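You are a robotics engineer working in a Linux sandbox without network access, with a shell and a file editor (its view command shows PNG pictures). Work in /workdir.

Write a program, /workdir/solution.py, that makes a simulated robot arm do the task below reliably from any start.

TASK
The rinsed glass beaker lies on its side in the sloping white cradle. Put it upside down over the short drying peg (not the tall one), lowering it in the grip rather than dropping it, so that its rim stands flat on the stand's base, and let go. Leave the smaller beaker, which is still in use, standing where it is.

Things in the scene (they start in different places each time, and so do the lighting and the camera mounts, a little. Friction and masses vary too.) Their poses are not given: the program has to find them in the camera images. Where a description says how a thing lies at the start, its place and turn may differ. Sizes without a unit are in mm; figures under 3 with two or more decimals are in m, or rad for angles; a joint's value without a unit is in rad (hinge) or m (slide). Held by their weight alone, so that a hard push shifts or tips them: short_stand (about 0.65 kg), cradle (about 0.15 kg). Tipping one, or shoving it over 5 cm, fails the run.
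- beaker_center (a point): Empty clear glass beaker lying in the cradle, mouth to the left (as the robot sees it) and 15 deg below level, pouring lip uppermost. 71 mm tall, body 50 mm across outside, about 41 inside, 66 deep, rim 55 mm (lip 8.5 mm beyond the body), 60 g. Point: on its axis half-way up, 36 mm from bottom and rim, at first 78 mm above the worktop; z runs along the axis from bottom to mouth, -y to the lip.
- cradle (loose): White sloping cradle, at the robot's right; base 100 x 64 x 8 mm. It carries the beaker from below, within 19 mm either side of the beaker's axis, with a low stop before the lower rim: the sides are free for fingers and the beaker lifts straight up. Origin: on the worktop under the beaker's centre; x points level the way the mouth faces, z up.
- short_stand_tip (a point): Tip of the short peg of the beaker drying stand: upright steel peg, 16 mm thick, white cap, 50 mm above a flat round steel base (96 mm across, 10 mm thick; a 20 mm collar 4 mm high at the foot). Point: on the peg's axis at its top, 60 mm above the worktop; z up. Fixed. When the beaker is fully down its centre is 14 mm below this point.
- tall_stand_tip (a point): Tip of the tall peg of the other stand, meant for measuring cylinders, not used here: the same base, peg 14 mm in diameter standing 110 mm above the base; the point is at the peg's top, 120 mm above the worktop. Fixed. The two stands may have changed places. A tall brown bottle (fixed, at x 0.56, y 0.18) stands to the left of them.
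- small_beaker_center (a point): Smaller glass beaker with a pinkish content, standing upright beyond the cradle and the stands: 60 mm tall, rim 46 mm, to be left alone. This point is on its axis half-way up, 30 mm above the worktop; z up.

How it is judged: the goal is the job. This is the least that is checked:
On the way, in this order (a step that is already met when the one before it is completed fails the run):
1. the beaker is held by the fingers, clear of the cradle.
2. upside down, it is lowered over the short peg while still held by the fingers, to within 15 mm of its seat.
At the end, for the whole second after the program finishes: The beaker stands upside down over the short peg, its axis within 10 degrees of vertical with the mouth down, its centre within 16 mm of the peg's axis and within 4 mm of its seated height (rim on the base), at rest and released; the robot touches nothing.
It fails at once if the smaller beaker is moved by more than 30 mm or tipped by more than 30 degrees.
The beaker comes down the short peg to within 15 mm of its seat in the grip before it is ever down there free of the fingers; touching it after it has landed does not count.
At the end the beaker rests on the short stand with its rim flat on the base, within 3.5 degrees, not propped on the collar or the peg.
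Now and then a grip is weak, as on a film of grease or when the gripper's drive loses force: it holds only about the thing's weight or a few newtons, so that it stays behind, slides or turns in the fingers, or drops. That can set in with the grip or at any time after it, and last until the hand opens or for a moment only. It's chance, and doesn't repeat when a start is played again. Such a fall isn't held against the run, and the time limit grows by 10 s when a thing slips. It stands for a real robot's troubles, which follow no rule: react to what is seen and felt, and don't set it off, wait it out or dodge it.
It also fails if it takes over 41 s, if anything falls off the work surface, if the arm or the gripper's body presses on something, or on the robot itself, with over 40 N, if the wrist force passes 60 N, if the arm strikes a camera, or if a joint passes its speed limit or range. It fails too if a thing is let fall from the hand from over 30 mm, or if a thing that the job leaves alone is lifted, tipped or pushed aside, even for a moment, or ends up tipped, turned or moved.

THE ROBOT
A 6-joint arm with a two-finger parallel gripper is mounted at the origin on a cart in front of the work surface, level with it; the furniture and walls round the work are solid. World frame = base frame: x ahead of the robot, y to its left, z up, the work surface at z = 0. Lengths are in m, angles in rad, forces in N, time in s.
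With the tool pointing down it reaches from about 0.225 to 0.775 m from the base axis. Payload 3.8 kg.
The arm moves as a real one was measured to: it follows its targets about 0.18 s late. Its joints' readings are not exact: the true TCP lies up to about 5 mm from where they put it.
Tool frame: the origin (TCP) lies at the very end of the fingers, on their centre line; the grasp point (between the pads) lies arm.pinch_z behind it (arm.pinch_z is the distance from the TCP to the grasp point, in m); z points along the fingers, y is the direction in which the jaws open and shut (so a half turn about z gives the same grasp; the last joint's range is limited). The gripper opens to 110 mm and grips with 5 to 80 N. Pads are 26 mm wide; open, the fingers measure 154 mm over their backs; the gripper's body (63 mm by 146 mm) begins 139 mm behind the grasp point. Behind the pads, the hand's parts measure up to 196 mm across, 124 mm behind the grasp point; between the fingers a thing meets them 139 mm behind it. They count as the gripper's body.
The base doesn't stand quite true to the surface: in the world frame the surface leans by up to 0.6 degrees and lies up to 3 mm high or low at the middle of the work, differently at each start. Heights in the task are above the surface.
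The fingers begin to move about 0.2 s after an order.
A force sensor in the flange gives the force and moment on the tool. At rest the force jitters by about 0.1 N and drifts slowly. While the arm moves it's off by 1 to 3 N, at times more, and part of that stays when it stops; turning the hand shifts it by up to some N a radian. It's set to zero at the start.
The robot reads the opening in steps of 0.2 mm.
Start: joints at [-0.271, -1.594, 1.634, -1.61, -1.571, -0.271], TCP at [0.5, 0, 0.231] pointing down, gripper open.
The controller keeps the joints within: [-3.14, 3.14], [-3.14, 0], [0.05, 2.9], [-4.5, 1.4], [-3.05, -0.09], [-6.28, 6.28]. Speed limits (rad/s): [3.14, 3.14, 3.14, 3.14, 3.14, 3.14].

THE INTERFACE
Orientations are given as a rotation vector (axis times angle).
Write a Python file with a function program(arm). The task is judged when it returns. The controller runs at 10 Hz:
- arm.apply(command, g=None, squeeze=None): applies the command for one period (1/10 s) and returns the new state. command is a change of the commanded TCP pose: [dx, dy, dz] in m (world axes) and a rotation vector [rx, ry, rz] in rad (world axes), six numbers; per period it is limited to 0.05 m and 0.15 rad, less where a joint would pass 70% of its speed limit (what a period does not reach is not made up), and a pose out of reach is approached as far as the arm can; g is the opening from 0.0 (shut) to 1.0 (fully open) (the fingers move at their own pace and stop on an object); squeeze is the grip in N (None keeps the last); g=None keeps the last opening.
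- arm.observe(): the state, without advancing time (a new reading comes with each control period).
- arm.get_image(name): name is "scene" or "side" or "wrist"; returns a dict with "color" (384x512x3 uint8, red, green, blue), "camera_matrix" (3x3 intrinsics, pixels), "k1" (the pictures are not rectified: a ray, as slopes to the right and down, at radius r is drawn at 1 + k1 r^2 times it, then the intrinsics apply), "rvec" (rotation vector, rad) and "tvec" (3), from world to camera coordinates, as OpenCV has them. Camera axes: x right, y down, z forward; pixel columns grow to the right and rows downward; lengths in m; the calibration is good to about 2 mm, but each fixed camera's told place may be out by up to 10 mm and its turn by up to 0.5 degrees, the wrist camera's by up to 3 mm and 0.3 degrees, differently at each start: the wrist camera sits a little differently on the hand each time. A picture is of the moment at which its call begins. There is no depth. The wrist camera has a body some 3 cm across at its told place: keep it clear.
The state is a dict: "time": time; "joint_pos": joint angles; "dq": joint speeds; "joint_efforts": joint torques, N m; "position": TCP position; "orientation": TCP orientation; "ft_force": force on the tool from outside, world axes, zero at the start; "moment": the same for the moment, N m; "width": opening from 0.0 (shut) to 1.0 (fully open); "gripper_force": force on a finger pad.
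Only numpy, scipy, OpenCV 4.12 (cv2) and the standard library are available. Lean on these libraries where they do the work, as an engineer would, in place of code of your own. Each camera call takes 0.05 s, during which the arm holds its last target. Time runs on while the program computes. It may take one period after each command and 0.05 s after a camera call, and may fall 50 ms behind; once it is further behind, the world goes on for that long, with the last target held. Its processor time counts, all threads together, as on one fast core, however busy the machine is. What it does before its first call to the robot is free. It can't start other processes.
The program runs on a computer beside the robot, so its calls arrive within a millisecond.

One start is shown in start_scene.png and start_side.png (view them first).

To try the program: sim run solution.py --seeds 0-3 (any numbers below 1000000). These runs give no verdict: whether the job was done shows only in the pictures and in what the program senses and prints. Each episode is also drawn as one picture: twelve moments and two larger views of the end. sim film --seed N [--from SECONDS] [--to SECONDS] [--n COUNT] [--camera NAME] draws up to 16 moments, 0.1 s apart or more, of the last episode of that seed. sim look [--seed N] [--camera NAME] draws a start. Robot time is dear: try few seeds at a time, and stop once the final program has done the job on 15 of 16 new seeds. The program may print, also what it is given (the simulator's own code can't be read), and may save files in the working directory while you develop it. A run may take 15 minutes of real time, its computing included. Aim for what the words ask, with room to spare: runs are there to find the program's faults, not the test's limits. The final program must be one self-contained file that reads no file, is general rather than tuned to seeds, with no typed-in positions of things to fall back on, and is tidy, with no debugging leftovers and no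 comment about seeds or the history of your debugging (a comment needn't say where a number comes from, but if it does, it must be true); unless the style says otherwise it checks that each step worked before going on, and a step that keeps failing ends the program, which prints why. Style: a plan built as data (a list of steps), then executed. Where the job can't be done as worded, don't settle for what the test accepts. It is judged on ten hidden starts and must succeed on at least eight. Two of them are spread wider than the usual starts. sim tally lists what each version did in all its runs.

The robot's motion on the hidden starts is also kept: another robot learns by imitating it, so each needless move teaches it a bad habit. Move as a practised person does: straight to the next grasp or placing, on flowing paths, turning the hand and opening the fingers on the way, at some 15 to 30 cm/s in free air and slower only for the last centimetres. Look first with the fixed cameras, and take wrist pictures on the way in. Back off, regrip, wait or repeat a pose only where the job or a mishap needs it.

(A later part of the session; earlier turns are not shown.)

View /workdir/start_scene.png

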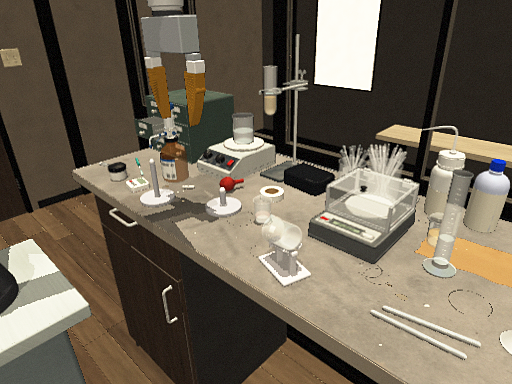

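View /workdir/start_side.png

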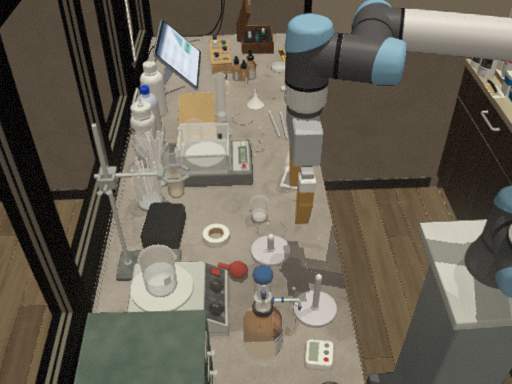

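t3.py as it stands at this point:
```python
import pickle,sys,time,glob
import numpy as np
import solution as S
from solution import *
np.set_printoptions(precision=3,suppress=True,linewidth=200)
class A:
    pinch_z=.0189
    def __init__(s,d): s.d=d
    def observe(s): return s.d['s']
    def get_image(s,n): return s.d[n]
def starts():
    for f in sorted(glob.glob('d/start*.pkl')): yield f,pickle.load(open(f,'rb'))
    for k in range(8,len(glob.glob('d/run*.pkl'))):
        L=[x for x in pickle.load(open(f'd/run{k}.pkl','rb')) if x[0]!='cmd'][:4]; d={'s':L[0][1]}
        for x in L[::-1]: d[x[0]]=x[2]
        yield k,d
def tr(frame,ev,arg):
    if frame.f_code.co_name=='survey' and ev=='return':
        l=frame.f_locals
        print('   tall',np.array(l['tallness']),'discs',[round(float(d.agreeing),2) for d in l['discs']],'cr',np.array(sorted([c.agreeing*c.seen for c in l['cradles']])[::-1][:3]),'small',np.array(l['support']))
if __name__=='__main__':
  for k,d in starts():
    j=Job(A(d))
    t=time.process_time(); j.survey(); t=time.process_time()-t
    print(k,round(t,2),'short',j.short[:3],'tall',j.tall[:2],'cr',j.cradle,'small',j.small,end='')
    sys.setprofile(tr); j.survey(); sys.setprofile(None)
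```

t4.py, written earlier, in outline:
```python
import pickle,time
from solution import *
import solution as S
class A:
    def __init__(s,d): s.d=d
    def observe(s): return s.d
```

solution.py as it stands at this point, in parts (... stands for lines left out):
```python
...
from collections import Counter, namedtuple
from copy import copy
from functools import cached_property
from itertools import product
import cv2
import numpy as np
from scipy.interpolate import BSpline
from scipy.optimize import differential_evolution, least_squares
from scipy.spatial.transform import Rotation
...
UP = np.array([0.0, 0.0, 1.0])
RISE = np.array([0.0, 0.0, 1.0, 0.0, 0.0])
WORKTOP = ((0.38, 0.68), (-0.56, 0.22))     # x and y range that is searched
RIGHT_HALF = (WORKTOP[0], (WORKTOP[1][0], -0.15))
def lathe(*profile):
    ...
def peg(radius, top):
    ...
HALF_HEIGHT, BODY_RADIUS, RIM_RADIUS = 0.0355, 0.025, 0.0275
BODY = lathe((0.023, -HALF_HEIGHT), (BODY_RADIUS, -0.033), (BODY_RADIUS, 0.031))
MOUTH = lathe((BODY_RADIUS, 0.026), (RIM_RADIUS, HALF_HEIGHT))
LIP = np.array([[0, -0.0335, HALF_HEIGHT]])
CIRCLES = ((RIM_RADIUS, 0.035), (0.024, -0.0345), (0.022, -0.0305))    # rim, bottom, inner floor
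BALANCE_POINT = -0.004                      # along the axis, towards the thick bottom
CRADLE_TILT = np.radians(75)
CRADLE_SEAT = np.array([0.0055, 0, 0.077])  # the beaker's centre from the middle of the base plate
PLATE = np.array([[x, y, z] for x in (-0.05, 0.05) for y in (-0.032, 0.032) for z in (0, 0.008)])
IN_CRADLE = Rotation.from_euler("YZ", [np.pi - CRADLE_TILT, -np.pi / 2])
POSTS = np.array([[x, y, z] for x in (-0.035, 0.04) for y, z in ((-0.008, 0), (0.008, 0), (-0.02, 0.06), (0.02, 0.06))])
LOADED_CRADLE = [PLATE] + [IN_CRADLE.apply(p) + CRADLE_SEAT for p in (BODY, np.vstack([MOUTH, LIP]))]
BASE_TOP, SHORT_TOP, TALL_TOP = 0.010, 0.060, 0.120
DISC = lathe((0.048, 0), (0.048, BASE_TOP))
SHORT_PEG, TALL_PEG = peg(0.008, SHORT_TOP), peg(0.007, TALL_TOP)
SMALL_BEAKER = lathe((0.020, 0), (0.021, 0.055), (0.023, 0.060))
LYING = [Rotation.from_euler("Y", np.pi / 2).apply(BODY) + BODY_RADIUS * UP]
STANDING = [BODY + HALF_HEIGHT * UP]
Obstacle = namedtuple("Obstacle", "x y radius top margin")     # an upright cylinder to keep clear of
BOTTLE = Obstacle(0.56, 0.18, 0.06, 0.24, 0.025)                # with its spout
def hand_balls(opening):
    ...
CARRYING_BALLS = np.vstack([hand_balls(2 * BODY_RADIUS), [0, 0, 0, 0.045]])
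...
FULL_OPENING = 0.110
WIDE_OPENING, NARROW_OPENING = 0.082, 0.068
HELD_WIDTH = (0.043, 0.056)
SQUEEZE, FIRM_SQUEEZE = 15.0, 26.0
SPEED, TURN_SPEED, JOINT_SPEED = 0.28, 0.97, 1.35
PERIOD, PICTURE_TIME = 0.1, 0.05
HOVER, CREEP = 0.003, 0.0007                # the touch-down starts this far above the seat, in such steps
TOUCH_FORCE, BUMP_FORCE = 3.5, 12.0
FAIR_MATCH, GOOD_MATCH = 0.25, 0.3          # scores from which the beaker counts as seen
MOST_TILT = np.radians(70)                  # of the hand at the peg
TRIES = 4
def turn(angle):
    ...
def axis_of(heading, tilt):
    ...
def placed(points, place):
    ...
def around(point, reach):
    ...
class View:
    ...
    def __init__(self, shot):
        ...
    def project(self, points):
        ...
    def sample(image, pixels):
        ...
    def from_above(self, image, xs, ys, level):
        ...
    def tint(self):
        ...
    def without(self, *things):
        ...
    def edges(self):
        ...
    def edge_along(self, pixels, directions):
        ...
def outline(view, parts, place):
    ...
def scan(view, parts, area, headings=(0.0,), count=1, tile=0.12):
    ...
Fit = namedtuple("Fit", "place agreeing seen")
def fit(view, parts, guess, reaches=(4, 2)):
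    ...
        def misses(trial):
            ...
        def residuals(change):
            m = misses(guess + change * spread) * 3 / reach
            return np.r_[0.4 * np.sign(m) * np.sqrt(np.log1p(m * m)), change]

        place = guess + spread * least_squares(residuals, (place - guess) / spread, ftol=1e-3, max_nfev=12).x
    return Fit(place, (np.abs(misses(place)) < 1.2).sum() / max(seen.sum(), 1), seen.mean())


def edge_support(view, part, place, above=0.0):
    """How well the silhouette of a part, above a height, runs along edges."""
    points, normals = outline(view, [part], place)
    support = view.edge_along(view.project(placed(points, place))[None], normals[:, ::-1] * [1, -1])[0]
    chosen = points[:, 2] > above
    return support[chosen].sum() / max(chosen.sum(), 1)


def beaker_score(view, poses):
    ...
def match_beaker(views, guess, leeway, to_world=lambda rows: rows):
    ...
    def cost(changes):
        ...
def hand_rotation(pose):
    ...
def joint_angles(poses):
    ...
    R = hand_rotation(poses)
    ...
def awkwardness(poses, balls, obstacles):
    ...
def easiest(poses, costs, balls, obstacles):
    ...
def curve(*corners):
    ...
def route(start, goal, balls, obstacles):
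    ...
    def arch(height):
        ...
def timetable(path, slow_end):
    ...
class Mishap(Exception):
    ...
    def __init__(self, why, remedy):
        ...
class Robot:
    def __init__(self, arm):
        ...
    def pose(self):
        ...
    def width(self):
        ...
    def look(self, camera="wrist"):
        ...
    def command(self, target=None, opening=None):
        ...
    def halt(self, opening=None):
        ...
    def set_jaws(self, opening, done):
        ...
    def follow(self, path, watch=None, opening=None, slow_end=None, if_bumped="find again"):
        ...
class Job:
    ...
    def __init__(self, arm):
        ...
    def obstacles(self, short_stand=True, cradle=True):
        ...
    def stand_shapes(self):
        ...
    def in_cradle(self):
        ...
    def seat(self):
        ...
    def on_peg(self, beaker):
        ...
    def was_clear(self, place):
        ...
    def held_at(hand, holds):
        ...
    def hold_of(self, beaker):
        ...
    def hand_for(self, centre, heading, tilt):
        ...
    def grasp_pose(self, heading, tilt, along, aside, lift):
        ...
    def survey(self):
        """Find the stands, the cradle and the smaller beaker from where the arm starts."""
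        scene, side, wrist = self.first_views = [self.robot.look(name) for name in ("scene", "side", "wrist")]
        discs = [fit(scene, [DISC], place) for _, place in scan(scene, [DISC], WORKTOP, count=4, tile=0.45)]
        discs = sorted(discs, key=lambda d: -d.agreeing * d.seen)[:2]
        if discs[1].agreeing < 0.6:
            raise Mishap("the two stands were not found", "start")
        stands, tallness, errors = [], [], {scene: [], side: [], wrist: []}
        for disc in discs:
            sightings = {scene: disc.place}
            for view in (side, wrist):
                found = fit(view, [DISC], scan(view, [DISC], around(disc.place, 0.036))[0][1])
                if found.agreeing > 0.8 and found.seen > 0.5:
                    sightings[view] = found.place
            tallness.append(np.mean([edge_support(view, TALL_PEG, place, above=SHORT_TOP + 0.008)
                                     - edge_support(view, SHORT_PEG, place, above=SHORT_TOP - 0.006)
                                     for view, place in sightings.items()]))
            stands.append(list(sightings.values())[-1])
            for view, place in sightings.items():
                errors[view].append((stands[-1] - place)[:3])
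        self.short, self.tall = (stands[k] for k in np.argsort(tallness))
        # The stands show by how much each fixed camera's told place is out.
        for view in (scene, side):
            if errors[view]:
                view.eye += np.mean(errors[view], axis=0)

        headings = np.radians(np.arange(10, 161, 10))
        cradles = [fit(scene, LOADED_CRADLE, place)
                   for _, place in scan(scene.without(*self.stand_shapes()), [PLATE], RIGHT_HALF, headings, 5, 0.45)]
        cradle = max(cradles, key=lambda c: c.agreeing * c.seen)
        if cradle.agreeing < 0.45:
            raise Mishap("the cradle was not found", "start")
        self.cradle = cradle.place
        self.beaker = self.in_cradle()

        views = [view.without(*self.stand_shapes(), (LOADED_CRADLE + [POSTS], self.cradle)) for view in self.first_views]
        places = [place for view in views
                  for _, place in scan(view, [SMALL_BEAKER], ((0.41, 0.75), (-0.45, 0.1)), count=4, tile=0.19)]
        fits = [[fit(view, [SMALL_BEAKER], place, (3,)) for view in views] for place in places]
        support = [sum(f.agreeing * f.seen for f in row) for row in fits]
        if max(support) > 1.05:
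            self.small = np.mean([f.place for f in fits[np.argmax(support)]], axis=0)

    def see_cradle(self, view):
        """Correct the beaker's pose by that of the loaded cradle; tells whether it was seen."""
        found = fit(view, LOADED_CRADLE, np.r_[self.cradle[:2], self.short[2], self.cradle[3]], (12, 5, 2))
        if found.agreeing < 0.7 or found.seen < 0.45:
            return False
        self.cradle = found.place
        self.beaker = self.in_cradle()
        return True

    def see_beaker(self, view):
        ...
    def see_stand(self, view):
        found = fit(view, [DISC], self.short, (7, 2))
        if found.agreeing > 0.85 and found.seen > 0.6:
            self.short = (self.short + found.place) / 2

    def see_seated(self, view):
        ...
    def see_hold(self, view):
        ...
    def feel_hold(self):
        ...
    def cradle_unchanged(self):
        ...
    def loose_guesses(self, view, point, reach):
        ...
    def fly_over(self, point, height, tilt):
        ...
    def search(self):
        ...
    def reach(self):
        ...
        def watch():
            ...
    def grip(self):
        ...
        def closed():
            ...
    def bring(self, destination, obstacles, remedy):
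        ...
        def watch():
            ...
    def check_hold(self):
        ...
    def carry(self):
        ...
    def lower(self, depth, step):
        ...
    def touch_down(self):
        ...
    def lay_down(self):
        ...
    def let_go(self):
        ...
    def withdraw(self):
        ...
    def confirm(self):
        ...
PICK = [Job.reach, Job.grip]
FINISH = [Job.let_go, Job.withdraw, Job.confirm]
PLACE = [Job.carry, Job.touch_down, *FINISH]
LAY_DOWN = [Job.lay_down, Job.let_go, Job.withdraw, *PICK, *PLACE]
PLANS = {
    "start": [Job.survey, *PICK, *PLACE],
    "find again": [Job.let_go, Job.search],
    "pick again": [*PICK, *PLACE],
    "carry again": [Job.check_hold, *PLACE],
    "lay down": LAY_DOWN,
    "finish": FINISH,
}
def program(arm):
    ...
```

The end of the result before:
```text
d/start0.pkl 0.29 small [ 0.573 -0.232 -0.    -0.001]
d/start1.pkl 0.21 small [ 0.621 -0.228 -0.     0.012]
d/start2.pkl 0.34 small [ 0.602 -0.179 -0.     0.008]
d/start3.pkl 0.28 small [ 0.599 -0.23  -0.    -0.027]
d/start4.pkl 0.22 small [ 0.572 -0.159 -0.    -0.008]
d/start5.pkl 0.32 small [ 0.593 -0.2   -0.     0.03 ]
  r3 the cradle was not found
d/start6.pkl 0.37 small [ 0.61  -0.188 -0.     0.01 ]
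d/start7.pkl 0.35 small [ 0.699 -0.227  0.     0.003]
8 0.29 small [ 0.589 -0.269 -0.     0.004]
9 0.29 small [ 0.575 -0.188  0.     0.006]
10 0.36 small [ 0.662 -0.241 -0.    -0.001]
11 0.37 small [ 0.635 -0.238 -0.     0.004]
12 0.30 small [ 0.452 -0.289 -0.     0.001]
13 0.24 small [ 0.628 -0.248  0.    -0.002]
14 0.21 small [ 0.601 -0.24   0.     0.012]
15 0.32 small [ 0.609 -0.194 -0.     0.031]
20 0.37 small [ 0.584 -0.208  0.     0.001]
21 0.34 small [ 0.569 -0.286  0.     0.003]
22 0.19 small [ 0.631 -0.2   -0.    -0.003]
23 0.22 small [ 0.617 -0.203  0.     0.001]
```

```bash
cd /workdir; sed -i 's/cradle.agreeing < 0.45/cradle.agreeing < 0.35/' solution.py; cat > t15.py <<'E'
from t3 import *
import t4
from multiprocessing import Pool
def one(a):
    k,d=a; j=Job(A(d)); j.survey(); c0=j.cradle.copy()
    F=[f for f in t4.load(k) if f[2]>.07 and 0.5<f[3]<3.4]
    F=[f for f in F if np.linalg.norm(f[1][:3]-j.in_cradle()[:3])>.035]
    n=sum(j.see_cradle(f[0]) for f in F); ref=j.cradle.copy(); rng=np.random.default_rng(1); res=[]
    for r in (.012,.02,.028):
        ok=0
        for i in range(6):
            a=rng.uniform(0,7); j.cradle=ref+[r*np.cos(a),r*np.sin(a),0,rng.uniform(-.15,.15)]
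            m=[j.see_cradle(f[0]) for f in F]; e=np.abs(j.cradle-ref)
            ok+= (any(m) and e[:2].max()<.003 and e[3]<.04); 
            if any(m) and e[:2].max()>.005: res.append('FALSE')
        res.append(int(ok))
    return k,(c0-ref).round(3),n,len(F),res
for r in Pool(4).map(one,[s for s in starts() if isinstance(s[0],int)]): print(r)
E
OMP_NUM_THREADS=1 python3 t15.py
```

```text
(8, array([ 0.002, -0.006, -0.001, -0.02 ]), 6, 8, [6, 'FALSE', 'FALSE', 'FALSE', 'FALSE', 0, 'FALSE', 'FALSE', 'FALSE', 0])
(9, array([ 0.008,  0.007, -0.004, -0.018]), 6, 8, [6, 1, 0])
(10, array([ 0.004,  0.   , -0.002, -0.015]), 6, 9, [6, 1, 'FALSE', 'FALSE', 'FALSE', 0])
(11, array([ 0.006,  0.008,  0.001, -0.011]), 6, 9, [6, 1, 'FALSE', 'FALSE', 'FALSE', 0])
(12, array([ 0.004, -0.   , -0.003, -0.007]), 7, 9, [6, 'FALSE', 'FALSE', 2, 'FALSE', 'FALSE', 'FALSE', 0])
(13, array([ 0.003,  0.004, -0.005, -0.012]), 5, 9, [6, 0, 0])
(14, array([ 0.006, -0.001, -0.003,  0.008]), 5, 8, [6, 0, 'FALSE', 'FALSE', 'FALSE', 0])
(15, array([ 0.002,  0.006, -0.   ,  0.002]), 8, 9, [6, 2, 'FALSE', 0])
(16, array([ 0.006, -0.003, -0.003, -0.008]), 6, 8, [6, 0, 'FALSE', 'FALSE', 'FALSE', 0])
(17, array([ 0.006, -0.001,  0.   ,  0.008]), 8, 8, [6, 1, 'FALSE', 'FALSE', 0])
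(18, array([ 0.002, -0.002, -0.004,  0.021]), 7, 8, [6, 0, 'FALSE', 'FALSE', 'FALSE', 0])
(19, array([ 0.001, -0.001, -0.001, -0.019]), 6, 9, [6, 1, 2])
(20, array([ 0.005,  0.003, -0.004,  0.004]), 6, 9, [6, 1, 'FALSE', 'FALSE', 0])
(21, array([ 0.003, -0.01 , -0.004,  0.006]), 8, 11, [6, 1, 'FALSE', 'FALSE', 'FALSE', 0])
(22, array([ 0.007,  0.006, -0.002, -0.018]), 5, 9, [6, 0, 'FALSE', 'FALSE', 'FALSE', 0])
(23, array([ 0.006,  0.002, -0.006, -0.02 ]), 6, 10, [6, 0, 'FALSE', 0])
```

```bash
cd /workdir; python3 - <<'E'
s=open('solution.py').read()
a='''        found = fit(view, LOADED_CRADLE, np.r_[self.cradle[:2], self.short[2], self.cradle[3]], (12, 5, 2))
        if found.agreeing < 0.7 or found.seen < 0.45:
'''
b='''        headings = self.cradle[3] + np.array([-0.15, 0, 0.15])
        guesses = self.cradle, scan(view, LOADED_CRADLE, around(self.cradle, 0.036), headings)[0][1]
        found = max((fit(view, LOADED_CRADLE, np.r_[x, y, self.short[2], heading], (10, 4, 2))
                     for x, y, _, heading in guesses), key=lambda f: f.agreeing * f.seen)
        if found.agreeing < 0.7 or found.seen < 0.45:
'''
assert a in s
open('solution.py','w').write(s.replace(a,b))
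E
OMP_NUM_THREADS=1 python3 t15.py
```

```text
(8, array([ 0.002, -0.006, -0.   , -0.02 ]), 6, 8, [6, 6, 6])
(9, array([ 0.008,  0.007, -0.004, -0.018]), 6, 8, [6, 6, 6])
(10, array([ 0.004,  0.   , -0.003, -0.015]), 6, 9, [6, 6, 6])
(11, array([ 0.006,  0.008,  0.001, -0.011]), 6, 9, [6, 6, 6])
(12, array([ 0.004, -0.   , -0.003, -0.008]), 7, 9, [6, 6, 6])
(13, array([ 0.003,  0.004, -0.005, -0.013]), 5, 9, [6, 6, 6])
(14, array([ 0.006, -0.001, -0.003,  0.007]), 5, 8, [6, 6, 6])
(15, array([ 0.002,  0.006, -0.   ,  0.001]), 8, 9, [6, 6, 6])
(16, array([ 0.006, -0.003, -0.003, -0.008]), 6, 8, [6, 6, 6])
(17, array([ 0.006, -0.001, -0.   ,  0.008]), 8, 8, [6, 6, 6])
(18, array([ 0.002, -0.002, -0.004,  0.02 ]), 7, 8, [6, 6, 6])
(19, array([ 0.001, -0.001, -0.001, -0.018]), 6, 9, [6, 6, 6])
(20, array([ 0.005,  0.003, -0.004,  0.004]), 6, 9, [6, 6, 6])
(21, array([ 0.003, -0.01 , -0.005,  0.006]), 8, 11, [6, 6, 6])
(22, array([ 0.007,  0.006, -0.002, -0.019]), 5, 9, [6, 6, 6])
(23, array([ 0.006,  0.002, -0.006, -0.02 ]), 6, 10, [6, 6, 6])
```

```bash
cd /workdir; python3 - <<'E'
s=open('solution.py').read()
def rep(a,b):
    global s
    assert s.count(a)==1,a
    s=s.replace(a,b)
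rep('''        headings = self.cradle[3] + np.array([-0.15, 0, 0.15])
        guesses = self.cradle, scan(view, LOADED_CRADLE, around(self.cradle, 0.036), headings)[0][1]
        found = max((fit(view, LOADED_CRADLE, np.r_[x, y, self.short[2], heading], (10, 4, 2))
                     for x, y, _, heading in guesses), key=lambda f: f.agreeing * f.seen)
''','''        found = refit(view, LOADED_CRADLE, np.r_[self.cradle[:2], self.short[2], self.cradle[3]], (-0.15, 0, 0.15))
''')
rep("fit(view, [DISC], self.short, (7, 2))","refit(view, [DISC], self.short)")
rep("fit(view, [DISC], scan(view, [DISC], around(disc.place, 0.036))[0][1])","refit(view, [DISC], disc.place)")
rep('''def edge_support(''','''def refit(view, parts, guess, turns=(0,)):
    """Fit a shape whose place is known only to a few centimetres."""
    found = fit(view, parts, guess, (10, 4, 2))
    if found.agreeing < 0.92 or found.seen < 0.9:
        _, place = scan(view, parts, around(guess, 0.036), guess[3] + np.array(turns))[0]
        place[2] = guess[2]
        found = max(found, fit(view, parts, place, (6, 2)), key=lambda f: f.agreeing * f.seen)
    return found


def edge_support(''')
open('solution.py','w').write(s)
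E
OMP_NUM_THREADS=1 python3 t15.py | cut -c1-100;  OMP_NUM_THREADS=1 python3 t3.py | cut -c1-150; cat solution.py | sed -n '300,900p'; awk 'length>120{print FILENAME": "FNR}' solution.py
```

```text
(8, array([ 0.002, -0.006, -0.   , -0.025]), 6, 8, [6, 6, 6])
(9, array([ 0.007,  0.007, -0.004, -0.019]), 6, 8, [6, 6, 6])
(10, array([ 0.004,  0.   , -0.003, -0.014]), 6, 9, [6, 6, 6])
(11, array([ 0.006,  0.008,  0.001, -0.012]), 6, 9, [6, 6, 6])
(12, array([ 0.004, -0.   , -0.003, -0.005]), 7, 9, [6, 6, 6])
(13, array([ 0.003,  0.004, -0.005, -0.019]), 5, 9, [6, 6, 6])
(14, array([ 0.006, -0.001, -0.003,  0.006]), 5, 8, [6, 6, 6])
(15, array([ 0.002,  0.006, -0.   ,  0.   ]), 8, 9, [6, 6, 6])
(16, array([ 0.006, -0.003, -0.003, -0.01 ]), 6, 8, [6, 6, 6])
(17, array([ 0.006, -0.001, -0.   ,  0.008]), 8, 8, [6, 6, 6])
(18, array([ 0.003, -0.002, -0.004,  0.02 ]), 7, 8, [6, 6, 6])
(19, array([ 0.001, -0.001, -0.001, -0.017]), 6, 9, [6, 6, 6])
(20, array([ 0.006,  0.003, -0.004, -0.004]), 6, 9, [6, 6, 6])
(21, array([ 0.003, -0.01 , -0.005,  0.003]), 8, 11, [6, 6, 6])
(22, array([ 0.006,  0.006, -0.002, -0.021]), 5, 9, [6, 6, 6])
(23, array([ 0.007,  0.003, -0.006, -0.023]), 6, 10, [6, 6, 6])
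d/start0.pkl 0.42 short [0.446 0.103 0.002] tall [ 0.476 -0.126] cr [ 0.524 -0.351  0.001  1.527] small [ 0.573 -0.232 -0.    -0.001]   tall [-0.127  
d/start1.pkl 0.37 short [ 0.494 -0.07   0.001] tall [0.469 0.087] cr [ 0.499 -0.27  -0.     1.105] small [ 0.621 -0.228 -0.     0.013]   tall [-0.485 
d/start2.pkl 0.39 short [0.471 0.071 0.001] tall [ 0.53  -0.108] cr [ 0.482 -0.415 -0.001  1.158] small [ 0.603 -0.179 -0.     0.007]   tall [ 0.462 -
d/start3.pkl 0.41 short [ 0.493 -0.204 -0.001] tall [0.496 0.035] cr [ 0.51  -0.405 -0.001  1.313] small [ 0.599 -0.229 -0.    -0.027]   tall [-0.586 
d/start4.pkl 0.39 short [ 0.497 -0.002  0.001] tall [ 0.477 -0.262] cr [ 0.455 -0.393  0.     1.106] small [ 0.572 -0.159 -0.    -0.008]   tall [ 0.23
d/start5.pkl 0.44 short [ 0.455 -0.264 -0.001] tall [ 0.581 -0.09 ] cr [ 0.506 -0.437 -0.001  1.513] small [ 0.593 -0.2   -0.     0.03 ]   tall [-0.75
d/start6.pkl 0.46 short [ 0.473 -0.299 -0.001] tall [0.478 0.013] cr [ 0.5   -0.441 -0.001  1.197] small [ 0.61  -0.188 -0.     0.01 ]   tall [-0.408 
d/start7.pkl 0.35 short [ 0.567 -0.226  0.001] tall [ 0.478 -0.108] cr [ 0.455 -0.362  0.     1.19 ] small [ 0.698 -0.228  0.     0.004]   tall [ 0.42
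8 0.46 short [ 0.522 -0.108  0.001] tall [0.451 0.095] cr [ 0.508 -0.419  0.     1.434] small [ 0.589 -0.269 -0.     0.005]   tall [ 0.493 -0.351] dis
9 0.36 short [0.475 0.076 0.001] tall [ 0.546 -0.094] cr [ 0.473 -0.252 -0.     0.734] small [ 0.575 -0.188  0.     0.006]   tall [-0.174  0.469] disc
10 0.36 short [ 0.566 -0.193  0.001] tall [ 0.45  -0.086] cr [ 0.491 -0.368 -0.001  1.16 ] small [ 0.662 -0.241 -0.    -0.001]   tall [-0.58   0.392] 
11 0.24 short [ 0.533 -0.118 -0.   ] tall [ 0.528 -0.265] cr [ 0.451 -0.438 -0.002  1.095] small [ 0.634 -0.238 -0.     0.003]   tall [ 0.334 -0.432] 
12 0.23 short [ 0.505 -0.022  0.001] tall [ 0.593 -0.209] cr [ 0.5   -0.4   -0.     1.436] small [ 0.449 -0.293  0.    -0.001]   tall [-0.228  0.396] 
13 0.31 short [ 0.515 -0.209  0.001] tall [ 0.453 -0.098] cr [ 0.519 -0.397 -0.001  1.113] small [ 0.628 -0.248  0.    -0.002]   tall [ 0.129 -0.685] 
14 0.31 short [0.505 0.029 0.003] tall [ 0.474 -0.205] cr [ 0.522 -0.328  0.     1.046] small [ 0.603 -0.238 -0.     0.014]   tall [-0.273  0.68 ] dis
15 0.3 short [ 0.496 -0.019  0.001] tall [ 0.502 -0.204] cr [ 0.457 -0.396 -0.002  1.627] small [ 0.609 -0.194 -0.     0.032]   tall [0.554 0.069] dis
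16 0.21 short [ 0.497 -0.002  0.001] tall [ 0.477 -0.262] cr [ 0.455 -0.393  0.     1.105] small [ 0.573 -0.16  -0.     0.016]   tall [ 0.25  -0.151] 
17 0.22 short [ 0.455 -0.264 -0.001] tall [ 0.581 -0.09 ] cr [ 0.506 -0.437 -0.001  1.516] small [ 0.592 -0.199 -0.     0.026]   tall [-0.741  0.373] 
18 0.23 short [ 0.567 -0.226  0.001] tall [ 0.478 -0.108] cr [ 0.455 -0.362  0.     1.19 ] small [ 0.698 -0.229  0.     0.004]   tall [ 0.422 -0.664] 
19 0.22 short [ 0.473 -0.299 -0.001] tall [0.478 0.013] cr [ 0.5   -0.44  -0.001  1.197] small [ 0.609 -0.188 -0.     0.02 ]   tall [-0.408  0.479] di
20 0.22 short [ 0.476 -0.249  0.001] tall [ 0.463 -0.092] cr [ 0.473 -0.424  0.     1.23 ] small [ 0.584 -0.208  0.     0.001]   tall [ 0.28  -0.505] 
21 0.23 short [0.444 0.104 0.001] tall [ 0.49  -0.154] cr [ 0.45  -0.301  0.001  1.074] small [ 0.569 -0.286  0.     0.004]   tall [0.089 0.6  ] discs
22 0.23 short [ 0.496 -0.135  0.   ] tall [ 0.496 -0.296] cr [ 0.506 -0.466 -0.001  1.135] small [ 0.631 -0.2   -0.    -0.003]   tall [ 0.248 -0.497] 
23 0.34 short [ 0.51  -0.242  0.003] tall [ 0.471 -0.023] cr [ 0.497 -0.418 -0.     1.161] small [ 0.617 -0.203  0.     0.001]   tall [-0.63  0.5 ] di
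    pixels = view.project(points)
    return view.edge_along(pixels, view.project(points + 1e-4 * along) - pixels).mean(1)


def match_beaker(views, guess, leeway, to_world=lambda rows: rows):
    """The best score and the best beaker parameters within `leeway` of a guess."""
    def cost(changes):
        poses = to_world(guess + changes.T * leeway)
        return -np.mean([beaker_score(view, poses) for view in views], axis=0)

    draws = np.random.default_rng(0).uniform(-1, 1, (700, len(guess)))
    draws[:100] *= np.linspace(0, 0.3, 100)[:, None]
    best = differential_evolution(
        cost, [(-1, 1)] * len(guess), init=draws[np.argsort(cost(draws.T))[:40]], strategy="currenttobest1bin",
        mutation=(0.4, 0.8), recombination=0.9, maxiter=15, tol=0, vectorized=True, updating="deferred",
        polish=False, rng=0)
    return -best.fun, guess + best.x * leeway


# ---------------------------------------------------------------- motion

def hand_rotation(pose):
    return Rotation.from_euler("ZY", np.stack([pose[..., 3], np.pi - pose[..., 4]], -1)).as_matrix()


def joint_angles(poses):
    """The arm's joints for hand poses; the elbow is straight (0) where a pose is out of reach."""
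    upper_arm, forearm, offset, wrist_link, shoulder_height, hand_length = 0.425, 0.392, 0.134, 0.1, 0.163, 0.322
    R = hand_rotation(poses)
    x, z = R[:, :, 0], R[:, :, 2]
    wrist = poses[:, :3] - hand_length * z
    pan = np.arctan2(wrist[:, 1], wrist[:, 0]) - np.arcsin(np.minimum(offset / np.hypot(*wrist[:, :2].T), 1))
    ahead = axis_of(pan, np.full_like(pan, np.pi / 2))
    across = np.cross(UP, ahead)
    link = np.cross(z, across)
    link /= np.linalg.norm(link, axis=1, keepdims=True)
    end = wrist - wrist_link * link
    r, h = np.vecdot(end, ahead), end[:, 2] - shoulder_height
    elbow = np.arccos(np.clip((r * r + h * h - upper_arm ** 2 - forearm ** 2) / (2 * upper_arm * forearm), -1, 1))
    lift = -np.arctan2(h, r) - np.arctan2(forearm * np.sin(elbow), upper_arm + forearm * np.cos(elbow))
    pitch = np.arctan2(-link[:, 2], np.vecdot(link, ahead)) - np.pi / 2
    roll = np.unwrap(np.arctan2(np.vecdot(np.cross(x, link), z), -np.vecdot(link, x)))
    return np.c_[pan, lift, elbow, pitch - lift - elbow, -np.arccos(np.vecdot(z, across)), roll]


def awkwardness(poses, balls, obstacles):
    """For each hand pose, a penalty for coming near an obstacle or a limit of the arm; 0 if it does neither."""
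    centres = poses[:, None, :3] + balls[:, :3] @ hand_rotation(poses).transpose(0, 2, 1)
    penalty = np.zeros(len(poses))
    for obstacle in obstacles:
        aside = np.hypot(centres[..., 0] - obstacle.x, centres[..., 1] - obstacle.y) - obstacle.radius
        above = centres[..., 2] - obstacle.top
        gap = np.where((aside > 0) & (above > 0), np.hypot(aside, above), np.maximum(aside, above)) - balls[:, 3]
        penalty += 150 * np.maximum(obstacle.margin - gap, 0).max(1)
    penalty += 30 * np.maximum(centres[..., 0] + balls[:, 3] - WORKTOP[0][1], 0).max(1)     # clutter at the back
    _, _, elbow, _, bend, _ = joint_angles(poses).T
    return penalty + 10 * np.maximum([0.55 - elbow, elbow - 2.55, -2.7 - bend, bend + 0.45], 0).sum(0)


def easiest(poses, costs, balls, obstacles):
    """The index of the pose with the least sum of cost and awkwardness."""
    return np.argmin(costs + awkwardness(np.array(poses), balls, obstacles))


def curve(*corners):
    """Hand poses along a polygon with rounded corners."""
    degree = min(2, len(corners) - 1)
    knots = np.r_[np.zeros(degree), np.linspace(0, 1, len(corners) - degree + 1), np.ones(degree)]
    return BSpline(knots, np.array(corners), degree)(np.linspace(0, 1, 80))


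def route(start, goal, balls, obstacles):
    """The lowest arch that clears the obstacles and comes straight down on the goal."""
    way = goal - start
    if way[2] < -0.02 and np.hypot(*way[:2]) < -0.3 * way[2] and np.abs(way[3:]).max() < -6 * way[2]:
        return curve(start, goal - 0.8 * way[2] * RISE, goal - 0.3 * way[2] * RISE, goal)

    def arch(height):
        top = np.r_[goal[:2], height, goal[3:]]
        if start[2] > height:
            # Turning early and tilting late brings the goal into the wrist camera's view soonest.
            first = [start + (top - start) * [0.5, 0.5, 0.2, 0.75, 0.15]]
        else:
            first = [start + min(0.05, (height - start[2]) * 0.6) * RISE,
                     np.r_[start[:2] + 0.2 * way[:2], height, start[3:] + 0.2 * way[3:]]]
        return curve(start, *first, top, goal + 0.035 * RISE, goal)

    arches = {h: arch(h) for h in goal[2] + np.arange(0.115, 0.24, 0.02)}
    return arches[min(arches, key=lambda h: awkwardness(arches[h][::2], balls, obstacles).mean() + h / 4)]


def timetable(path, slow_end):
    """The time at which to pass each pose of a path. Its last `slow_end` metres are slow; None if it ends in the air."""
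    steps = np.diff(path, axis=0)
    lengths = np.linalg.norm(steps[:, :3], axis=1)
    left = np.cumsum(lengths[::-1])[::-1]
    speeds = SPEED if slow_end is None else np.minimum(SPEED, 0.033 + 2.2 * np.maximum(left - slow_end, 0))
    spans = np.max([lengths / speeds, np.hypot(*steps[:, 3:].T) / TURN_SPEED,
                    np.abs(np.diff(joint_angles(path), axis=0)).max(1) / JOINT_SPEED], axis=0) + 1e-6
    done = np.cumsum(spans) - spans / 2
    ease = np.sqrt(np.minimum(done / 0.2, (spans.sum() - done) / (0.12 if slow_end is None else 0.03)))
    return np.r_[0, np.cumsum(spans / np.minimum(ease, 1))]


class Mishap(Exception):
    """A step did not work; `remedy` names the plan to go on with."""

    def __init__(self, why, remedy):
        super().__init__(why)
        self.remedy = remedy


class Robot:
    def __init__(self, arm):
        self.arm = arm
        self.state = arm.observe()
        self.target = np.zeros(5)
        self.target = self.pose()
        self.squeeze = SQUEEZE
        self.forces = [self.state["ft_force"]]

    def pose(self):
        """The hand's measured pose."""
        R = Rotation.from_rotvec(self.state["orientation"]).as_matrix()
        heading = self.target[3] + turn(np.arctan2(-R[0, 1], R[1, 1]) - self.target[3])
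        tilt = np.arctan2(R[:, 2] @ axis_of(heading, np.pi / 2), -R[2, 2])
        return np.r_[self.state["position"] - self.arm.pinch_z * R[:, 2], heading, tilt]

    @property
    def width(self):
        return self.state["width"] * FULL_OPENING

    def look(self, camera="wrist"):
        self.state = self.arm.observe()
        return View(self.arm.get_image(camera))

    def command(self, target=None, opening=None):
        """One control period towards a hand pose, within the controller's limits; None keeps pose or opening."""
        way = np.zeros(5) if target is None else target - self.target
        swing = np.ptp(joint_angles(np.array([self.target, self.target + way])), axis=0).max()
        target = self.target + way / max(1, np.linalg.norm(way[:3]) / 0.046, np.hypot(*way[3:]) / 0.148, swing / 0.21)
        old, new = hand_rotation(self.target), hand_rotation(target)
        shift = target[:3] - self.target[:3] + self.arm.pinch_z * (new - old)[:, 2]
        self.state = self.arm.apply(np.r_[shift, Rotation.from_matrix(new @ old.T).as_rotvec()],
                                    None if opening is None else opening / FULL_OPENING, self.squeeze)
        self.target = target
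        self.forces.append(self.state["ft_force"])

    def halt(self, opening=None):
        """Take the target back to where the hand is, which also takes the load off a contact."""
        here = self.pose()
        while not np.allclose(self.target, here):
            self.command(here, opening)

    def set_jaws(self, opening, done):
        for _ in range(15):
            self.command(opening=opening)
            if done():
                return True
        return False

    def follow(self, path, watch=None, opening=None, slow_end=None, if_bumped="find again"):
        """Run along a path. `watch()` may look and return a corrected goal, to which the path bends."""
        times = timetable(path, slow_end)
        most_bend = np.array([0.005, 0.005, 0.005, 0.03, 0.03])
        clock, bend, goal = 0.0, np.zeros(5), path[-1]
        while clock < times[-1] or not np.allclose(self.target, goal):
            clock += PERIOD
            bend += np.clip(goal - path[-1] - bend, -most_bend, most_bend)
            self.command(np.array([np.interp(clock, times, column) for column in path.T]) + bend, opening)
            if np.linalg.norm(self.forces[-1] - np.median(self.forces[-15:], axis=0)) > BUMP_FORCE:
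                self.halt()
                raise Mishap("the hand met something", if_bumped)
            if watch and clock < times[-1]:
                before = self.state["time"]
                corrected = watch()
                goal = goal if corrected is None else corrected
                clock += min(self.arm.observe()["time"] - before, PICTURE_TIME)


# ---------------------------------------------------------------- the job

class Job:
    """What is known about the scene, and the steps that the plans are made of."""

    def __init__(self, arm):
        self.robot = Robot(arm)
        self.first_views = None
        self.short = self.tall = self.small = self.cradle = None
        self.beaker = None      # its pose when last seen
        self.cradled = True     # whether it lay in the cradle when last seen
        self.hold = None        # its centre in the hand's frame, and its tilt less the hand's
        self.hold_seen = False
        self.lowered = False    # whether it has come down the peg in the grip

    # -- what follows from what is known

    def obstacles(self, short_stand=True, cradle=True):
        floor = self.short[2]
        found = [BOTTLE, Obstacle(*self.tall[:2], 0.007, TALL_TOP, 0.025),
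                 Obstacle(*self.tall[:2], 0.048, floor + BASE_TOP, 0.003)]
        if self.small is not None:
            found.append(Obstacle(*self.small[:2], 0.03, 0.06, 0.02))
        if short_stand:
            found += [Obstacle(*self.short[:2], 0.008, SHORT_TOP, 0.01),
                      Obstacle(*self.short[:2], 0.048, floor + BASE_TOP, 0.003)]
        if cradle:
            for ahead, radius, top in ((-0.022, 0.021, 0.068), (0.0, 0.02, 0.062), (0.024, 0.014, 0.052)):
                x, y, _ = placed(np.array([ahead, 0, 0]), self.cradle)
< truncated lines 250-351 >
...e; tells whether it was seen."""
        score, pose = match_beaker([view], self.beaker, np.array([0.008, 0.008, 0.001, 0.1, 0.02]))
        if score > GOOD_MATCH:
            self.beaker = pose
        return score > GOOD_MATCH

    def see_stand(self, view):
        found = refit(view, [DISC], self.short)
        if found.agreeing > 0.85 and found.seen > 0.6:
            self.short = (self.short + found.place) / 2

    def see_seated(self, view):
        """Whether the beaker stands upside down over the short peg."""
        score, pose = match_beaker([view], np.r_[self.seat(), 0, 0], np.array([0.012, 0.012, 0.006, 3, 0.06]))
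        if score > GOOD_MATCH and self.on_peg(pose):
            self.beaker = np.r_[pose[:3], 0, 0]
            return True
        return False

    def see_hold(self, view):
        """Follow the beaker in the fingers; tells whether it is seen to sit still. Grips harder if it has moved."""
        hand = self.robot.pose()
        leeway = np.array([0.010, 0.004, 0.012, 0.2]) * ([1, 1, 1, 1] if self.hold_seen else [2, 1, 2, 2.5])
        before = beaker_score(view, self.held_at(hand, self.hold[None]))[0]
        score, hold = match_beaker([view], self.hold, leeway, lambda holds: self.held_at(hand, holds))
        moved = False
        if score > max(GOOD_MATCH, before + 0.05):
            moved = self.hold_seen and np.any(np.abs(hold - self.hold) > [0.004, 0.004, 0.005, 0.12])
            self.hold = hold
        if moved:
            print(f"{self.robot.state['time']:.1f} s: the beaker moved in the fingers")
            self.robot.squeeze = FIRM_SQUEEZE
        self.hold_seen = score > FAIR_MATCH
        return self.hold_seen and not moved

    def feel_hold(self):
        """Keep up with where the held beaker is, and stop if it has gone."""
        if self.robot.width < HELD_WIDTH[0]:
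            self.robot.halt(WIDE_OPENING)
            raise Mishap("the beaker slipped out of the fingers", "find again")
        self.beaker = self.held_at(self.robot.pose(), self.hold[None])[0]

    def cradle_unchanged(self):
        """Whether the scene camera shows the beaker's place in the cradle as it did at the start."""
        first, now = self.first_views[0], self.robot.look("scene")
        inside = np.mgrid[-1:1:7j, -1:1:7j, -1:1:7j].reshape(3, -1).T * [0.012, 0.012, 0.028]
        pixels = first.project(placed(IN_CRADLE.apply(inside) + CRADLE_SEAT, self.cradle))[None]
        change = np.abs(now.sample(now.tint, pixels) - first.sample(first.tint, pixels))
        return (change < 0.04).sum() > 0.6 * max(np.isfinite(change).sum(), change.size / 2)

    def loose_guesses(self, view, point, reach):
        """Likely poses of a beaker on the worktop near a point, each with its leeway, the best silhouette first."""
        plate = fit(view, [PLATE], self.cradle, (10, 4, 2))
        if plate.agreeing > 0.55 and plate.seen > 0.5:
            self.cradle = plate.place
        small = [] if self.small is None else [([SMALL_BEAKER], self.small)]
        view = view.without(*self.stand_shapes(), ([PLATE, POSTS], self.cradle), *small)
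        area = [np.clip(span, *limits) for span, limits in zip(around(point, reach), WORKTOP)]
        guesses = []
        for parts, headings in ((LYING, np.radians(np.arange(0, 180, 15))), (STANDING, [0.0])):
            found = [(score, place) for score, place in scan(view, parts, area, headings, count=5)
                     if score > 0.4 and self.was_clear(place)]
            for score, (x, y, _, heading) in found[:1]:
                for flip in (0, np.pi):
                    if parts is LYING:
                        guess = [x, y, 0.028, heading + flip, np.pi / 2], [0.014, 0.014, 0.009, 0.2, 0.2]
                    else:
                        guess = [x, y, HALF_HEIGHT + 0.002, 0, flip], [0.012, 0.012, 0.009, 0, 0]
                    guesses.append((score, *np.array(guess)))
        return [guess[1:] for guess in sorted(guesses, key=lambda guess: -guess[0])]

    def fly_over(self, point, height, tilt):
        """Move the hand to where its camera looks down on a point; gives the pictures taken on the way."""
        robot, here, views = self.robot, self.robot.target, []
        x, y = point[:2] - 0.03 * axis_of(here[3], np.pi / 2)[:2]
        paths = [curve(here, np.r_[here[:2], max(here[2], z), here[3:]], [x, y, z, here[3], tilt])
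                 for z in np.arange(height, 0.3, 0.035)]
        path = min(paths, key=lambda p: awkwardness(p[::4], hand_balls(FULL_OPENING), self.obstacles()).mean() + p[-1, 2])
        robot.follow(path, lambda: views.append(robot.look()), FULL_OPENING)
        return views + [robot.look()]

    def search(self):
        """Find out where a lost beaker is; gives the plan to go on with."""
        view, lost_at = self.robot.look(), self.beaker
        self.cradled = self.cradled and self.cradle_unchanged()
        if self.cradled:
            self.beaker = self.in_cradle()
            return "pick again"
        if self.see_seated(view):
            return "finish" if self.lowered else "pick again"

        guesses = self.loose_guesses(view, lost_at, 0.2)
        for lookout in (lost_at, self.short, self.cradle):
            if not guesses:
                guesses = self.loose_guesses(self.fly_over(lookout, 0.26, 0.0)[-1], lookout, 0.3)
        point = guesses[0][0] if guesses else self.in_cradle()

        # Pictures from several sides tell the mouth from the bottom.
        views = self.fly_over(point, 0.17, 0.35 if self.robot.target[4] < 0.1 else -0.25)
        views = [v for v in views if np.all(np.abs(v.project(point[:3]) - (256, 150)) < (170, 130))] or views
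        views = [views[0], views[len(views) // 2], views[-1]]
        guesses = self.loose_guesses(views[-1], point, 0.06) or guesses
        guesses = guesses or [(self.in_cradle(), np.array([0.015, 0.015, 0.008, 0.2, 0.25]))]
        score, pose = max((match_beaker(views, match_beaker(views, guess, leeway)[1], leeway / 3)
                           for guess, leeway in guesses), key=lambda match: match[0])
        if score < FAIR_MATCH:
            raise Mishap("the beaker is nowhere to be seen", "find again")
        self.beaker = pose
        return "pick again"

    # -- moving

    def reach(self):
        """Bring the open fingers round the beaker, tilted so that grasp and placing share the turn."""
        robot, here, tilt = self.robot, self.robot.target, self.beaker[4]
        standing = abs(np.sin(tilt)) < 0.3
        if standing:
            headings = here[3] + np.radians(np.arange(-180, 180, 15))
            tilts = np.radians([-35, -20] if tilt < 1 else [50, 40])
            best_tilt = tilts[0]
        else:
            headings = [here[3] + turn(self.beaker[3] - here[3])]
            tilts, best_tilt = tilt - np.linspace(np.radians(25), MOST_TILT, 10), tilt / 2 + 0.045
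        low = self.beaker[2] < 0.045 and not self.on_peg(self.beaker)
        # On the worktop the fingertips need room, so the grasp may shift along, aside and up.
        shifts = ((0, -0.012, 0.008), (0, -0.004, 0.004), (0.005, 0.012)) if low else ((0,), (0,), (0,))
        options = list(product(headings, tilts, (0,) if standing else shifts[0], *shifts[1:]))
        costs = [0.3 * abs(h - here[3]) + abs(t - best_tilt) + 20 * np.abs(shift).sum() for h, t, *shift in options]
        opening = NARROW_OPENING if low else WIDE_OPENING
        balls = hand_balls(opening)
        obstacles = self.obstacles(short_stand=not self.on_peg(self.beaker), cradle=low)
        heading, *rest = options[easiest([self.grasp_pose(*option) for option in options], costs, balls, obstacles)]
        see, sightings = self.see_cradle if self.cradled else self.see_beaker, []
        goal = self.grasp_pose(heading, *rest)

        def watch():
            left = np.linalg.norm((robot.target - goal)[:3])
            if 0.02 < left < 0.26:
                sightings.append(see(robot.look()))
            if left < 0.06 and len(sightings) > 2 and not any(sightings):
                robot.halt()
                raise Mishap("the wrist camera does not show the beaker where it was expected", "find again")
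            return self.grasp_pose(heading if standing else heading + turn(self.beaker[3] - heading), *rest)

        robot.follow(route(here, goal, balls, obstacles), watch, opening, slow_end=0.045 if low else 0.0)

    def grip(self):
        robot = self.robot
        robot.squeeze = SQUEEZE
        widths = [robot.width]

        def closed():
            widths.append(robot.width)
            stopped = widths[-1] < HELD_WIDTH[1] and widths[-2] - widths[-1] < 0.0005
            return stopped or robot.state["gripper_force"] > 0.8 * SQUEEZE

        robot.set_jaws(0.0, closed)
        if not HELD_WIDTH[0] < robot.width < HELD_WIDTH[1]:
            self.cradled = False
            raise Mishap(f"the fingers closed to {robot.width * 1000:.0f} mm, not on the beaker's body", "find again")
        self.hold = self.hold_of(self.beaker)
        self.hold_seen = self.lowered = False
        self.see_hold(robot.look())

    def bring(self, destination, obstacles, remedy):
        """Carry the beaker to a pose, which `destination()` gives, watching it and the stand on the way."""
        robot, goal = self.robot, self.hand_for(*destination())
        ever_seen = self.hold_seen

        def watch():
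            nonlocal ever_seen
            self.feel_hold()
            view = robot.look()
            steady = self.see_hold(view)
            self.see_stand(view)
            wanted = self.hand_for(*destination())
            landing = np.hypot(*(wanted - robot.target)[:2]) < 0.02 and robot.pose()[2] > robot.target[2]
            if abs(wanted[4] - goal[4]) > 0.35 or (landing and ever_seen and not steady):
                robot.halt()
                raise Mishap("the beaker has shifted in the fingers", remedy)
            ever_seen = ever_seen or steady
            return wanted

        robot.follow(route(robot.target, goal, CARRYING_BALLS, obstacles), watch,
                     slow_end=0.0 if self.hold_seen or self.cradled else 0.04, if_bumped=remedy)

    def check_hold(self):
        """Look how the beaker sits in the fingers now; it may have slid all the way down the peg."""
        view = self.robot.look()
        self.feel_hold()
        if self.see_seated(view):
            self.hold = self.hold_of(self.beaker)
        self.see_hold(view)
        self.cradled = False

    def carry(self):
        """Lift the beaker, turn it mouth down on the way, and bring it down the peg to just above its seat."""
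        if abs(self.hold[3]) > MOST_TILT + 0.1:
            return "lay down"
        headings = self.robot.target[3] + np.radians(np.arange(-180, 181, 10))
        heading = headings[easiest([self.hand_for(self.seat(), h, 0) for h in headings],
                                   0.5 * np.abs(headings - self.robot.target[3]), hand_balls(WIDE_OPENING),
                                   self.obstacles(short_stand=False))]
        self.bring(lambda: (self.seat() + HOVER * UP, heading, 0), self.obstacles(False, False), "carry again")

    def lower(self, depth, step):
        """Go down by at most `depth` until the beaker is felt to land; tells whether it was."""
        robot = self.robot
        resting = np.median(robot.forces[-4:], axis=0)[2]
        felt = False
        for _ in range(round(depth / step)):
            robot.command(robot.target - step * RISE)
            self.feel_hold()
            self.lowered = self.lowered or self.on_peg(self.beaker)
            felt = robot.forces[-1][2] - resting > TOUCH_FORCE
            if felt:
                break
        robot.halt()
        return felt

    def touch_down(self):
        if not self.lower(HOVER + 0.008, CREEP):
            # A weak grip lets the beaker slide instead of pressing on the base.
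            self.see_hold(self.robot.look())
            self.feel_hold()
        if abs(self.beaker[2] - self.seat()[2]) > 0.009:
            raise Mishap("the beaker did not come to rest at its seat", "carry again")

    def lay_down(self):
        """Lay a beaker that this grip cannot turn mouth down on its side, where there is room to take it anew."""
        here, obstacles, balls = self.robot.target, self.obstacles(), np.vstack([hand_balls(FULL_OPENING), CARRYING_BALLS])
        options = [(np.array([x, y, self.short[2] + RIM_RADIUS + 0.008]), here[3] + h, np.pi / 2)
                   for x in (0.45, 0.49, 0.53) for y in np.arange(-0.48, 0.05, 0.02)
                   for h in np.radians(np.arange(-180, 180, 30))]
        poses = np.array([self.hand_for(*option) for option in options])
        regrasps = np.array([[*centre, heading, np.pi / 4] for centre, heading, _ in options])
        costs = (3 * np.hypot(*(poses - here)[:, :2].T) + 0.3 * np.abs(poses[:, 3] - here[3])
                 + awkwardness(regrasps, balls, obstacles))
        choice = options[easiest(poses, costs, balls, obstacles)]
        self.cradled = False
        self.bring(lambda: choice, obstacles, "lay down")
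        self.lower(0.016, 1.5 * CREEP)

    def let_go(self):
        robot = self.robot
        if not robot.set_jaws(NARROW_OPENING, lambda: robot.width > NARROW_OPENING - 0.008):
            raise Mishap("the fingers do not open", None)

    def withdraw(self):
        """Raise the fingers clear of the beaker."""
        here = self.robot.target
        back = np.r_[-0.03 * axis_of(*here[3:]), 0, 0]
        self.robot.follow(curve(here, here + back + 0.05 * RISE))

    def confirm(self):
        if not self.see_seated(self.robot.look()):
            raise Mishap("the beaker is not seen standing over the peg", "find again")


# A step may hand over to another plan: by returning its name, or by a mishap that names it.
PICK = [Job.reach, Job.grip]
FINISH = [Job.let_go, Job.withdraw, Job.confirm]
PLACE = [Job.carry, Job.touch_down, *FINISH]
LAY_DOWN = [Job.lay_down, Job.let_go, Job.withdraw, *PICK, *PLACE]
PLANS = {
    "start": [Job.survey, *PICK, *PLACE],
    "find again": [Job.let_go, Job.search],
    "pick again": [*PICK, *PLACE],
    "carry again": [Job.check_hold, *PLACE],
    "lay down": LAY_DOWN,
    "finish": FINISH,
}


def program(arm):
    job, steps, failures = Job(arm), list(PLANS["start"]), Counter()
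    while steps:
        step = steps.pop(0)
        try:
            next_plan = step(job)
        except Mishap as mishap:
            failures[step] += 1
            print(f"{job.robot.state['time']:.1f} s, step '{step.__name__}': {mishap}")
            if mishap.remedy is None or failures[step] >= TRIES:
                print(f"giving up at step '{step.__name__}'")
                return
            next_plan = mishap.remedy
        if next_plan:
            steps = list(PLANS[next_plan])
    print("the beaker stands upside down over the short peg")
solution.py: 72
solution.py: 392
solution.py: 592
solution.py: 687
solution.py: 840
```

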